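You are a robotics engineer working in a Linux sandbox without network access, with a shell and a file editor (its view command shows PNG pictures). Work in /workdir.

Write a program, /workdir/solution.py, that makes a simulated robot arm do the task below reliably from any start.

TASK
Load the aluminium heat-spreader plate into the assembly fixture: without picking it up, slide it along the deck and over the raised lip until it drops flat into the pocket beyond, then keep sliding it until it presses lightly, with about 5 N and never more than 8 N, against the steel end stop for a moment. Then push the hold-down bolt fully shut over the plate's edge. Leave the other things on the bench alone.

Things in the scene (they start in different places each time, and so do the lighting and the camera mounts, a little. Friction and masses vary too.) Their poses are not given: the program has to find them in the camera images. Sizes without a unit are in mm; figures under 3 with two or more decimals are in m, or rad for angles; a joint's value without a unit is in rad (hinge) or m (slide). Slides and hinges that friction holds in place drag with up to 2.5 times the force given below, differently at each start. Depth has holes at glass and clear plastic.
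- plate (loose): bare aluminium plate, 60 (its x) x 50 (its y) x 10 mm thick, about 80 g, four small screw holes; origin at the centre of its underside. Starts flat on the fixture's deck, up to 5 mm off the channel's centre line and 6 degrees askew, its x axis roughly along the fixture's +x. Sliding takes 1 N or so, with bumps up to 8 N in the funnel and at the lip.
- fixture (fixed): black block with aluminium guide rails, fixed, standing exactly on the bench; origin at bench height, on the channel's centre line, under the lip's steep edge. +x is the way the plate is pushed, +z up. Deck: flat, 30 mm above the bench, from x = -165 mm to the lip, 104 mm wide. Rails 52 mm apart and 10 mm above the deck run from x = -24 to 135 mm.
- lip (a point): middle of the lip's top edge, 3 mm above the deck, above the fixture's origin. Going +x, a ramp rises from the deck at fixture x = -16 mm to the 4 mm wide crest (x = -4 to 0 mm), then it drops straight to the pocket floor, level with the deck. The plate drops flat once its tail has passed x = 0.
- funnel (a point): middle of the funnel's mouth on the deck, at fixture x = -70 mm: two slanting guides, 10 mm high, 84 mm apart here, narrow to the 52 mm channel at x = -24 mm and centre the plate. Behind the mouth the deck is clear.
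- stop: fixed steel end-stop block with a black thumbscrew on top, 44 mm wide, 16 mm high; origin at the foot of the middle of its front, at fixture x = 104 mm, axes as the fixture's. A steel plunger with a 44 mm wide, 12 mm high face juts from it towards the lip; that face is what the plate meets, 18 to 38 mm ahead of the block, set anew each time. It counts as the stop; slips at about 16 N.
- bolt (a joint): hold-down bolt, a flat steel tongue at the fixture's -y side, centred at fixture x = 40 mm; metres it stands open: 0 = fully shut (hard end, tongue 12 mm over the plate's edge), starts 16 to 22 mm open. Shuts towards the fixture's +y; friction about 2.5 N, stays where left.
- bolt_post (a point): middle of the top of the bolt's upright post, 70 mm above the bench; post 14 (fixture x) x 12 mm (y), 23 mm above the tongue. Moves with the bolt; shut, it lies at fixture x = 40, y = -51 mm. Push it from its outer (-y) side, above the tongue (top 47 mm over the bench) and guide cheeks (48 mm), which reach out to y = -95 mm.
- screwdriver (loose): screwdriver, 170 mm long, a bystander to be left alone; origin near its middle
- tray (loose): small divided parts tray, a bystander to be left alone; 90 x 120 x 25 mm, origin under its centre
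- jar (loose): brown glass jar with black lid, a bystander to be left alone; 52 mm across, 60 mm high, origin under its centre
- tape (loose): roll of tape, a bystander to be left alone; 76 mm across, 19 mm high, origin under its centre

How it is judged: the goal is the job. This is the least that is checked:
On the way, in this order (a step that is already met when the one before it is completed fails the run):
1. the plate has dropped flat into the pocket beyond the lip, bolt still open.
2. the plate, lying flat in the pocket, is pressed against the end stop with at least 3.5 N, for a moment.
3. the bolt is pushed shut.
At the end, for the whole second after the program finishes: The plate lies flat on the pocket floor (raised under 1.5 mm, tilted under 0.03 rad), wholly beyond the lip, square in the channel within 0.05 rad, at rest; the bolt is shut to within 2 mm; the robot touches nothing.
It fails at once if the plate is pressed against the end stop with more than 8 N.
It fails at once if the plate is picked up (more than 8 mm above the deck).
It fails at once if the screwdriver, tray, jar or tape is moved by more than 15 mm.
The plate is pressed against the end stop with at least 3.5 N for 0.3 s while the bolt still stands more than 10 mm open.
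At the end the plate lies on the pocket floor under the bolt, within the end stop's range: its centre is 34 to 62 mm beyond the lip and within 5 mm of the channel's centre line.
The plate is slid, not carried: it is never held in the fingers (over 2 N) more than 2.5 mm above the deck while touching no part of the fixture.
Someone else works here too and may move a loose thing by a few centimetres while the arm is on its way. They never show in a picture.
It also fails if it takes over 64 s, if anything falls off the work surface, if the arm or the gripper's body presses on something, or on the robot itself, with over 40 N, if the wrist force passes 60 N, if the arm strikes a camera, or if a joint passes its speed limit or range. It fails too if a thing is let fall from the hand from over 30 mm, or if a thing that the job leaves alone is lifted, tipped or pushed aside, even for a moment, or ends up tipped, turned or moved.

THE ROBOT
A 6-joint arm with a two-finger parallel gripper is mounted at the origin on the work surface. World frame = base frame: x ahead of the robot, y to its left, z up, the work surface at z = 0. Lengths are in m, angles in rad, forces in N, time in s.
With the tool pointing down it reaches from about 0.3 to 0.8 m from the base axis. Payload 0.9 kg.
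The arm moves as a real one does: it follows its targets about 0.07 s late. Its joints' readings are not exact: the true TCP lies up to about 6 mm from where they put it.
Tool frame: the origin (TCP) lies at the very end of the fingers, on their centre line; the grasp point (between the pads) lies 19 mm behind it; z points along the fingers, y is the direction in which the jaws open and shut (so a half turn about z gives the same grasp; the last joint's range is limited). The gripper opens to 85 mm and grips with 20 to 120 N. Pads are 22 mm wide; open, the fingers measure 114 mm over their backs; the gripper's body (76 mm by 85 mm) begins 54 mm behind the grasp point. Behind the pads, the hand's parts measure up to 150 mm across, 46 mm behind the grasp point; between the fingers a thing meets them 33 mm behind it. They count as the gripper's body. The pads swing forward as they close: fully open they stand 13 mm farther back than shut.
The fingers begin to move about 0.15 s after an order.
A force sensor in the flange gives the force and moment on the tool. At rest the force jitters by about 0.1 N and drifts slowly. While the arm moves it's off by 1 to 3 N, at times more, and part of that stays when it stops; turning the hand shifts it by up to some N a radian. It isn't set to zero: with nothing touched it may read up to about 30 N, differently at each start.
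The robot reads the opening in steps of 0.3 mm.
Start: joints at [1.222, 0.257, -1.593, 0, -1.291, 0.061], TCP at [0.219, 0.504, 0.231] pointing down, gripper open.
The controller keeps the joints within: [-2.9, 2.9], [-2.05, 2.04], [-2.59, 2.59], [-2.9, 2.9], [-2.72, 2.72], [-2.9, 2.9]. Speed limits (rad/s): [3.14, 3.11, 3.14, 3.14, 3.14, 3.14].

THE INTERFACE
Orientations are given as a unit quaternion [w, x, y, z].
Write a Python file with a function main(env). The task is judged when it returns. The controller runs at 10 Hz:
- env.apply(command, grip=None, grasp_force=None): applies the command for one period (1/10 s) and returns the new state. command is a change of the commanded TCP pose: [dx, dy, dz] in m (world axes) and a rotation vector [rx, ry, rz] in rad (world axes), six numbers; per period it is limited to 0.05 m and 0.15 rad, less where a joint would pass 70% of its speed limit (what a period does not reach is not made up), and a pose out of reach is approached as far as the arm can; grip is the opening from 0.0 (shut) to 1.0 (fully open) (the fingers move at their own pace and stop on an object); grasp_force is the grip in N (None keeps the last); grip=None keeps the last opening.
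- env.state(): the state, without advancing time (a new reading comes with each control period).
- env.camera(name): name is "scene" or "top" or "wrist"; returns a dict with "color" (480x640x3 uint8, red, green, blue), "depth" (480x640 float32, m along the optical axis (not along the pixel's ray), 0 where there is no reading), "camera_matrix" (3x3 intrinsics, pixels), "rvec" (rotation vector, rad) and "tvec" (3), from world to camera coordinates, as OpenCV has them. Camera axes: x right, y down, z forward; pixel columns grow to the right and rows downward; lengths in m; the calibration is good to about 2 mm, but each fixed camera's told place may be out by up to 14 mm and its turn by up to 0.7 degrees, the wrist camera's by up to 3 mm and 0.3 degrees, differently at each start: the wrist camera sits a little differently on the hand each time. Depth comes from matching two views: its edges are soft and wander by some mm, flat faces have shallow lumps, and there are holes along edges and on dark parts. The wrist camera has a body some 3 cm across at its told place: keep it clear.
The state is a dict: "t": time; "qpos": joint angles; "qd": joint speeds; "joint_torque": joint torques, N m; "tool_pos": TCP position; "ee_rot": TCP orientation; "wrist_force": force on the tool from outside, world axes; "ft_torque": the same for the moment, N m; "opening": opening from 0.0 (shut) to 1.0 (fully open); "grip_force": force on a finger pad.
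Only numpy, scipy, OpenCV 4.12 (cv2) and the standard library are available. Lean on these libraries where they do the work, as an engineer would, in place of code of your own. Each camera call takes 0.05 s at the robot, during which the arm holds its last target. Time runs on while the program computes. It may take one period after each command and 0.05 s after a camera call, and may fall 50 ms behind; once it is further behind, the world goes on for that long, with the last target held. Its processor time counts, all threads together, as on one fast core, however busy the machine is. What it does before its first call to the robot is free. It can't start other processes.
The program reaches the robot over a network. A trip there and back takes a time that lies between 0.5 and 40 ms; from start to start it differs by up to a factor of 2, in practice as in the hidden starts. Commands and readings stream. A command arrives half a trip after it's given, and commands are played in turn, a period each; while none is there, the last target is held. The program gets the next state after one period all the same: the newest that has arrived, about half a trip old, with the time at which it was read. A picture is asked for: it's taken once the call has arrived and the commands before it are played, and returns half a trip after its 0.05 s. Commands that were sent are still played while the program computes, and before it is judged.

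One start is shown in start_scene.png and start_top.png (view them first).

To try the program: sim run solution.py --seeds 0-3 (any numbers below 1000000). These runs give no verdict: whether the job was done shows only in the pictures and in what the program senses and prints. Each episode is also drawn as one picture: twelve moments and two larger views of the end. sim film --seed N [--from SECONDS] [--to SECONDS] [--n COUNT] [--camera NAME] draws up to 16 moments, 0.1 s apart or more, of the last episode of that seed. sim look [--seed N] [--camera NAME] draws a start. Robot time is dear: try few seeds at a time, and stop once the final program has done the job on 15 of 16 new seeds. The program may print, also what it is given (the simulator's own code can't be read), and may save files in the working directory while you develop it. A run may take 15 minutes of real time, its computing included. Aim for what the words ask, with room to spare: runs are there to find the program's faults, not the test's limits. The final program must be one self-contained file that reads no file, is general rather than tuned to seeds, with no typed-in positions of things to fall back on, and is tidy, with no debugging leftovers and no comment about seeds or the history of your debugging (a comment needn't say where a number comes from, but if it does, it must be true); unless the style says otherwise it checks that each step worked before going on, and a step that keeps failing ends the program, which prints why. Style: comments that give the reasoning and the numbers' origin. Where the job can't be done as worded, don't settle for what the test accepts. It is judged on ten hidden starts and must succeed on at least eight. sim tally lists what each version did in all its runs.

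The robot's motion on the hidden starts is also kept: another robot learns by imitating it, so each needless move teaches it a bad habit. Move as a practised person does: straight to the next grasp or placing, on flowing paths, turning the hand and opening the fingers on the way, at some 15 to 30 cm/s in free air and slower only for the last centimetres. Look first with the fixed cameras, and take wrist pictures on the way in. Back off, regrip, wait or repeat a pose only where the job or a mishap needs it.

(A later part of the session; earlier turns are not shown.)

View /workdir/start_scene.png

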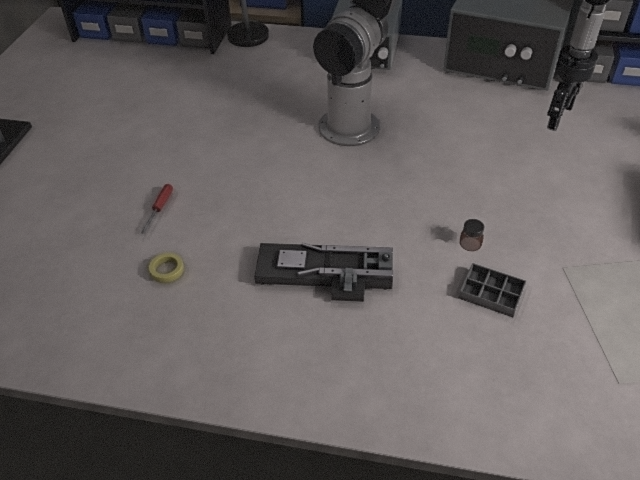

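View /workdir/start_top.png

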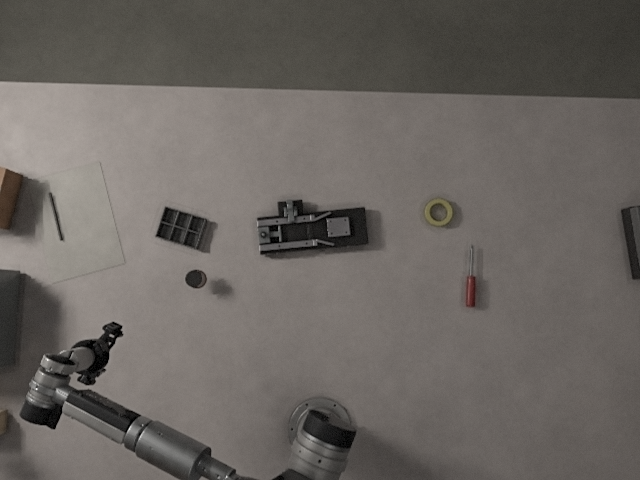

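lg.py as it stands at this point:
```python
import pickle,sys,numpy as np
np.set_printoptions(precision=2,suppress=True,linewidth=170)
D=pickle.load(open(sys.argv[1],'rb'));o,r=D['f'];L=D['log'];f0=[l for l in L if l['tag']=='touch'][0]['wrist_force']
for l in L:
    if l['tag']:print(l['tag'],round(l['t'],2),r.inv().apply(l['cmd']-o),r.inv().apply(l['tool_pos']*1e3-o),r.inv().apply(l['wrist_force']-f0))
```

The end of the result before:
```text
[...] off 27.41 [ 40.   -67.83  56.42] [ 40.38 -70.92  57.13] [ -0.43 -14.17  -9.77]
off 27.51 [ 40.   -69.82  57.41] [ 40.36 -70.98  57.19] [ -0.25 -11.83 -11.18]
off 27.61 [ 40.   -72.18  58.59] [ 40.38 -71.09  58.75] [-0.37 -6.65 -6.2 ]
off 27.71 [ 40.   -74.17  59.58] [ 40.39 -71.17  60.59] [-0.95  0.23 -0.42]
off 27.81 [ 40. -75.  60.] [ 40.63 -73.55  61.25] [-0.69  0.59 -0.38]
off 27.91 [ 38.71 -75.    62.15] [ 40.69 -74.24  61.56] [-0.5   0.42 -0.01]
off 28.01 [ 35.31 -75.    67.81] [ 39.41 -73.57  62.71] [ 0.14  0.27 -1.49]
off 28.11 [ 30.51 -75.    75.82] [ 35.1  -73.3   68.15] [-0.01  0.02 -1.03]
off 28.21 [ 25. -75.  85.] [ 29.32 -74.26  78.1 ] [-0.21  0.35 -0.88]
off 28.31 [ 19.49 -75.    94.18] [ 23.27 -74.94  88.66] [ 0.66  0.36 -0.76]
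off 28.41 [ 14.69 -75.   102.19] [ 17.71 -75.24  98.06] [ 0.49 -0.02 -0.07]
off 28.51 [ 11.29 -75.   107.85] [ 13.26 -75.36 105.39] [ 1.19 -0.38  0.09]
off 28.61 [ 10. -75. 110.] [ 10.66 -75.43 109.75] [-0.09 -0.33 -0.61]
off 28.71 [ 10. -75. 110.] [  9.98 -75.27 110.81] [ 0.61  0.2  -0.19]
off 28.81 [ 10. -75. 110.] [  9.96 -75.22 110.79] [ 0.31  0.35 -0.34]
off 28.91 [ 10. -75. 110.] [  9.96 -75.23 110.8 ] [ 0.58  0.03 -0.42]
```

```bash
cd /workdir; for f in x17 x46; do echo $f; python lg.py data/$f.pkl > l.txt; grep touch l.txt|tail -9; grep push l.txt | awk 'NR%2'| tail -22;  grep creep l.txt|tail -16; grep hold l.txt|head -4; grep bolt l.txt|tail -14; done
python - <<'E'
import pickle,cv2,numpy as np
rows=[]
for f in('x17','x46'):
    D=pickle.load(open(f'data/{f}.pkl','rb'));rows.append(np.hstack([D['w'][k][0]['color'][...,::-1] for k in(2,3,4)]))
cv2.imwrite('o.png',np.vstack(rows))
E
```

View /workdir/o.png

View /workdir/pics/film_11_2.png

```text
x17
touch 8.4 [-134.51    2.02   29.6 ] [-134.18    1.99   30.28] [-0.06  0.29 -0.28]
touch 8.5 [-134.51    2.02   29.4 ] [-134.18    2.01   30.06] [-0.16 -0.01 -0.47]
touch 8.6 [-134.51    2.02   29.2 ] [-134.18    1.99   29.87] [-0.43  0.09 -0.23]
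touch 8.7 [-134.51    2.02   29.  ] [-134.18    1.96   29.86] [-0.52  0.54  3.01]
touch 8.8 [-134.51    2.02   28.8 ] [-134.18    1.94   29.81] [-0.65  1.51  6.06]
touch 8.9 [-134.51    2.02   28.6 ] [-134.17    1.92   29.79] [-0.47  1.57  8.  ]
touch 9.0 [-134.51    2.02   28.6 ] [-134.16    1.91   29.77] [-0.61  2.04  9.18]
touch 9.1 [-134.51    2.02   28.6 ] [-134.18    1.9    29.78] [-0.62  2.11  9.2 ]
touch 9.2 [-134.51    2.02   28.6 ] [-134.17    1.9    29.77] [-0.6   2.37  9.37]
push 10.1 [-134.51    2.02   35.5 ] [-134.28    2.67   35.48] [-0.13  0.24 -1.22]
push 10.3 [-128.51    2.02   35.5 ] [-130.29    2.05   36.14] [-0.56 -0.43 -1.13]
push 10.5 [-122.51    1.82   35.5 ] [-123.83    1.43   36.99] [-0.85  0.54 -0.67]
push 10.7 [-116.51    1.61   35.5 ] [-117.74    0.83   37.74] [ 0.66 -0.49 -0.45]
push 10.9 [-110.51    1.4    35.5 ] [-111.86    0.5    37.27] [-2.53 -0.18  5.96]
push 11.1 [-104.51    1.19   35.5 ] [-105.9     0.18   37.23] [-2.31  0.41  6.23]
push 11.3 [-98.51   0.99  35.5 ] [-99.91  -0.03  37.23] [-2.2   0.36  6.63]
push 11.5 [-92.51   0.78  35.5 ] [-93.87  -0.41  37.22] [-2.64 -0.3   4.07]
push 11.7 [-86.51   0.57  35.5 ] [-87.83  -0.49  37.16] [-2.29 -0.42  4.83]
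push 11.9 [-80.51   0.36  35.5 ] [-81.84  -0.66  37.12] [-2.33 -0.43  5.2 ]
push 12.1 [-74.51   0.16  35.5 ] [-75.82  -0.83  37.1 ] [-2.02 -0.56  4.08]
push 12.3 [-68.51   0.    35.5 ] [-69.83  -0.93  37.03] [-2.06 -0.63  5.33]
push 12.5 [-62.51   0.    35.5 ] [-63.81  -1.    37.02] [-2.98 -1.12  4.37]
push 12.7 [-56.51   0.    35.5 ] [-57.78  -1.04  37.03] [-3.19 -0.96  5.45]
push 12.9 [-50.51  -0.    35.5 ] [-51.77  -1.09  36.99] [-2.35 -0.8   4.75]
push 13.1 [-44.51  -0.    35.5 ] [-45.74  -1.18  36.99] [-2.24 -1.81  4.83]
push 13.3 [-38.51  -0.    35.5 ] [-39.73  -1.24  36.95] [-2.32 -1.55  5.24]
push 13.5 [-32.51  -0.    35.5 ] [-33.74  -1.25  36.89] [-2.95 -2.48  4.6 ]
push 13.7 [-26.51  -0.    35.5 ] [-27.85  -1.21  36.77] [-5.73 -4.13  5.89]
push 13.9 [-20.51  -0.    35.5 ] [-23.07  -1.35  37.62] [-9.86 -1.67 16.28]
push 14.1 [-14.51  -0.    35.5 ] [-17.72  -1.85  38.83] [-11.56   1.08  28.51]
push 14.3 [-8.51 -0.   35.5 ] [-10.47  -2.83  39.44] [-4.77 -0.13 23.37]
creep 19.76 [ 2.3 -0.  35.5] [ 2.52 -1.15 37.6 ] [-3.94  0.04 13.63]
creep 19.86 [ 2.4 -0.  35.5] [ 2.6  -1.14 37.58] [-4.07  0.18 13.05]
creep 19.96 [ 2.5  0.  35.5] [ 2.69 -1.12 37.58] [-3.47  0.06 13.13]
creep 20.06 [ 2.6  0.  35.5] [ 2.76 -1.12 37.59] [-4.25  0.   13.25]
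creep 20.16 [ 2.7  0.  35.5] [ 2.8  -1.12 37.59] [-4.76 -0.06 13.16]
creep 20.26 [ 2.8  0.  35.5] [ 2.82 -1.1  37.57] [-5.49 -0.16 13.57]
creep 20.36 [ 2.9 -0.  35.5] [ 2.84 -1.09 37.59] [-5.75 -0.01 13.6 ]
creep 20.46 [ 3.  -0.  35.5] [ 2.88 -1.1  37.59] [-5.95 -0.23 13.51]
creep 20.56 [ 3.1 -0.  35.5] [ 2.9  -1.09 37.59] [-6.41 -0.66 13.77]
creep 20.66 [ 3.2 -0.  35.5] [ 2.92 -1.09 37.58] [-7.09 -0.72 13.51]
creep 20.76 [ 3.3  0.  35.5] [ 2.98 -1.09 37.58] [-7.53 -0.43 13.87]
creep 20.86 [ 3.4  0.  35.5] [ 2.99 -1.07 37.57] [-8.24 -0.6  13.74]
creep 20.96 [ 3.5  0.  35.5] [ 3.01 -1.07 37.58] [-8.14 -0.96 14.05]
creep 21.06 [ 3.6 -0.  35.5] [ 3.02 -1.09 37.58] [-7.96 -0.79 13.93]
creep 21.16 [ 3.7 -0.  35.5] [ 3.03 -1.07 37.57] [-8.31 -0.7  13.83]
creep 21.26 [ 3.8 -0.  35.5] [ 3.07 -1.1  37.58] [-8.99 -0.75 14.34]
hold 21.36 [ 3.8 -0.  35.5] [ 3.05 -1.06 37.56] [-8.9  -0.49 14.65]
hold 21.46 [ 3.8 -0.  35.5] [ 3.06 -1.08 37.57] [-8.68 -0.99 14.26]
hold 21.56 [ 3.8 -0.  35.5] [ 3.06 -1.08 37.58] [-8.77 -0.68 14.12]
hold 21.66 [ 3.8 -0.  35.5] [ 3.06 -1.08 37.59] [-8.71 -1.1  14.24]
bolt 28.91 [ 40. -76.  56.] [ 40.35 -76.72  56.65] [-0.01 -3.04 -0.1 ]
bolt 29.01 [ 40. -75.  56.] [ 40.35 -75.71  56.64] [-0.12 -3.39 -0.46]
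bolt 29.11 [ 40. -74.  56.] [ 40.35 -74.68  56.61] [-0.47 -3.51 -0.45]
bolt 29.21 [ 40. -73.  56.] [ 40.33 -73.69  56.61] [-0.97 -3.2  -0.07]
bolt 29.31 [ 40. -72.  56.] [ 40.34 -72.7   56.62] [-0.31 -3.02 -0.46]
bolt 29.41 [ 40. -71.  56.] [ 40.34 -71.69  56.62] [-0.41 -2.78 -0.19]
bolt 29.51 [ 40. -70.  56.] [ 40.33 -70.68  56.61] [-0.31 -2.61  0.36]
bolt 29.61 [ 40. -69.  56.] [ 40.4  -70.18  56.71] [-1.82 -5.67 -1.07]
bolt 29.71 [ 40. -68.  56.] [ 40.47 -70.06  56.81] [-2.35 -8.46 -2.56]
bolt 29.81 [ 40. -67.  56.] [ 40.49 -69.95  56.92] [ -3.13 -11.68  -4.23]
bolt 29.91 [ 40. -66.  56.] [ 40.54 -69.88  57.05] [ -3.75 -14.47  -6.47]
bolt 30.01 [ 40. -66.  56.] [ 40.53 -69.84  57.14] [ -3.32 -15.48  -7.6 ]
bolt 30.11 [ 40. -66.  56.] [ 40.53 -69.82  57.12] [ -3.75 -15.49  -7.61]
bolt 30.21 [ 40. -66.  56.] [ 40.53 -69.85  57.13] [ -3.59 -15.57  -7.58]
x46
touch 8.0 [-134.55   -1.34   30.4 ] [-134.17   -1.42   31.11] [ 0.24 -0.07 -0.48]
touch 8.1 [-134.55   -1.34   30.2 ] [-134.17   -1.46   30.95] [ 0.08 -0.32 -0.43]
touch 8.2 [-134.55   -1.34   30.  ] [-134.23   -1.22   30.59] [ 0.34 -0.39 -0.73]
touch 8.3 [-134.55   -1.34   29.8 ] [-134.23   -1.25   30.56] [0.64 0.11 1.93]
touch 8.4 [-134.55   -1.34   29.6 ] [-134.23   -1.23   30.53] [0.42 0.82 2.39]
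touch 8.5 [-134.55   -1.34   29.4 ] [-134.22   -1.29   30.5 ] [0.04 1.7  7.31]
touch 8.6 [-134.55   -1.34   29.4 ] [-134.21   -1.3    30.52] [-0.16  1.52  7.39]
touch 8.7 [-134.55   -1.34   29.4 ] [-134.21   -1.29   30.5 ] [0.18 1.59 7.22]
touch 8.8 [-134.55   -1.34   29.4 ] [-134.22   -1.27   30.47] [0.22 1.42 7.55]
push 9.7 [-134.55   -1.34   35.5 ] [-134.44   -0.36   35.17] [-0.35  0.11  0.09]
push 9.9 [-128.55   -1.34   35.5 ] [-130.35   -1.4    36.43] [-1.14  1.13 -0.05]
push 10.1 [-122.55   -1.2    35.5 ] [-123.77   -1.87   37.69] [-0.14  0.55 -0.63]
push 10.3 [-116.55   -1.06   35.5 ] [-117.78   -1.89   37.68] [-1.67  0.7   3.86]
push 10.5 [-110.55   -0.93   35.5 ] [-111.84   -2.15   37.59] [-2.76  0.66  6.63]
push 10.7 [-104.55   -0.79   35.5 ] [-105.85   -1.99   37.56] [-2.17  0.01  6.19]
push 10.9 [-98.55  -0.65  35.5 ] [-99.85  -1.85  37.56] [-1.83  1.1   6.71]
push 11.1 [-92.55  -0.52  35.5 ] [-93.83  -1.7   37.59] [-1.79  0.53  6.39]
push 11.3 [-86.55  -0.38  35.5 ] [-87.81  -1.56  37.58] [-2.22  0.78  6.44]
push 11.5 [-80.55  -0.24  35.5 ] [-81.83  -1.35  37.54] [-1.96 -0.47  5.9 ]
push 11.7 [-74.55  -0.1   35.5 ] [-75.84  -1.2   37.53] [-1.93  0.04  5.44]
push 11.9 [-68.55   0.    35.5 ] [-69.81  -1.05  37.5 ] [-2.69  0.05  6.31]
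push 12.1 [-62.55   0.    35.5 ] [-63.78  -1.02  37.5 ] [-2.37 -0.34  5.83]
push 12.3 [-56.55   0.    35.5 ] [-57.78  -1.01  37.5 ] [-2.44  0.01  5.61]
push 12.5 [-50.55  -0.    35.5 ] [-51.78  -1.    37.49] [-2.3   0.12  5.9 ]
push 12.7 [-44.55  -0.    35.5 ] [-45.79  -1.    37.47] [-2.12  0.34  6.32]
push 12.9 [-38.55  -0.    35.5 ] [-39.78  -0.96  37.47] [-2.22  0.06  5.7 ]
push 13.1 [-32.55   0.    35.5 ] [-33.82  -0.88  37.39] [-1.99  0.21  5.03]
push 13.3 [-26.55   0.    35.5 ] [-28.26  -0.86  37.39] [-5.08 -0.19  9.38]
push 13.5 [-20.55   0.    35.5 ] [-23.16  -1.57  38.43] [-8.77  1.18 14.95]
push 13.7 [-14.55  -0.    35.5 ] [-16.63   0.21  36.22] [ 0.16  0.84 -0.58]
push 13.9 [-8.55 -0.   35.5 ] [-10.    -0.14  35.98] [-0.28  0.38 -0.22]
creep 17.26 [11.2 -0.  35.5] [11.43  0.02 36.03] [-1.25  0.4  -0.48]
creep 17.36 [11.3 -0.  35.5] [11.54 -0.   36.05] [-0.81  0.68 -0.46]
creep 17.46 [11.4 -0.  35.5] [11.64  0.02 36.02] [-1.21  0.57 -0.26]
creep 17.56 [11.5 -0.  35.5] [11.74 -0.01 36.05] [-0.69  0.1  -0.26]
creep 17.66 [11.6  0.  35.5] [11.85 -0.   36.03] [-0.48  0.21 -0.38]
creep 17.76 [11.7  0.  35.5] [11.97 -0.01 36.05] [-0.62  0.11 -0.29]
creep 17.86 [11.8  0.  35.5] [12.05  0.01 36.04] [-0.74  0.38 -0.25]
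creep 17.96 [11.9 -0.  35.5] [12.14  0.02 36.03] [-0.6   0.1  -0.53]
creep 18.06 [12.  -0.  35.5] [12.17  0.05 36.02] [-1.06  0.3   0.12]
creep 18.16 [12.1 -0.  35.5] [12.22  0.07 36.03] [-1.38  0.43 -0.45]
creep 18.26 [12.2 -0.  35.5] [12.27  0.09 36.04] [-2.12  0.16  0.19]
creep 18.36 [12.3  0.  35.5] [12.3   0.12 36.01] [-2.76  0.15  0.1 ]
creep 18.46 [12.4  0.  35.5] [12.33  0.14 36.  ] [-3.62  0.51  0.78]
creep 18.56 [12.5  0.  35.5] [12.38  0.18 36.  ] [-4.52  0.41  0.88]
creep 18.66 [12.6 -0.  35.5] [12.4   0.18 35.98] [-5.33  0.49  0.73]
creep 18.76 [12.7 -0.  35.5] [12.43  0.18 35.99] [-6.06  0.4   1.55]
hold 18.86 [12.7 -0.  35.5] [12.42  0.2  35.99] [-6.54  0.45  1.67]
hold 18.96 [12.7 -0.  35.5] [12.44  0.19 35.97] [-6.59  0.35  1.03]
hold 19.06 [12.7 -0.  35.5] [12.43  0.2  35.98] [-6.27  0.28  1.26]
hold 19.16 [12.7 -0.  35.5] [12.43  0.19 35.97] [-6.38  0.59  1.85]
bolt 26.21 [ 40. -78.  56.] [ 40.4  -78.64  56.62] [ 0.2  -4.23 -1.69]
bolt 26.31 [ 40. -77.  56.] [ 40.39 -77.65  56.63] [ 0.19 -4.43 -1.85]
bolt 26.41 [ 40. -76.  56.] [ 40.39 -76.63  56.63] [ 0.21 -3.97 -1.85]
bolt 26.51 [ 40. -75.  56.] [ 40.4  -75.64  56.62] [ 0.31 -3.53 -1.48]
bolt 26.61 [ 40. -74.  56.] [ 40.41 -74.61  56.59] [ 0.42 -4.25 -0.93]
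bolt 26.71 [ 40. -73.  56.] [ 40.39 -73.62  56.59] [ 0.75 -4.04 -1.03]
bolt 26.81 [ 40. -72.  56.] [ 40.38 -72.6   56.57] [ 0.76 -3.64 -1.1 ]
bolt 26.91 [ 40. -71.  56.] [ 40.39 -71.62  56.59] [ 1.24 -3.36 -0.97]
bolt 27.01 [ 40. -70.  56.] [ 40.47 -71.02  56.67] [-0.26 -6.15 -2.45]
bolt 27.11 [ 40. -69.  56.] [ 40.45 -70.97  56.78] [ 0.24 -8.88 -3.43]
bolt 27.21 [ 40. -68.  56.] [ 40.46 -70.87  56.89] [  0.69 -12.07  -4.68]
bolt 27.31 [ 40. -68.  56.] [ 40.44 -70.86  56.96] [  0.7  -13.12  -6.36]
bolt 27.41 [ 40. -68.  56.] [ 40.44 -70.86  56.96] [  0.84 -13.17  -5.78]
bolt 27.51 [ 40. -68.  56.] [ 40.44 -70.85  56.98] [  0.9  -13.02  -6.44]
```

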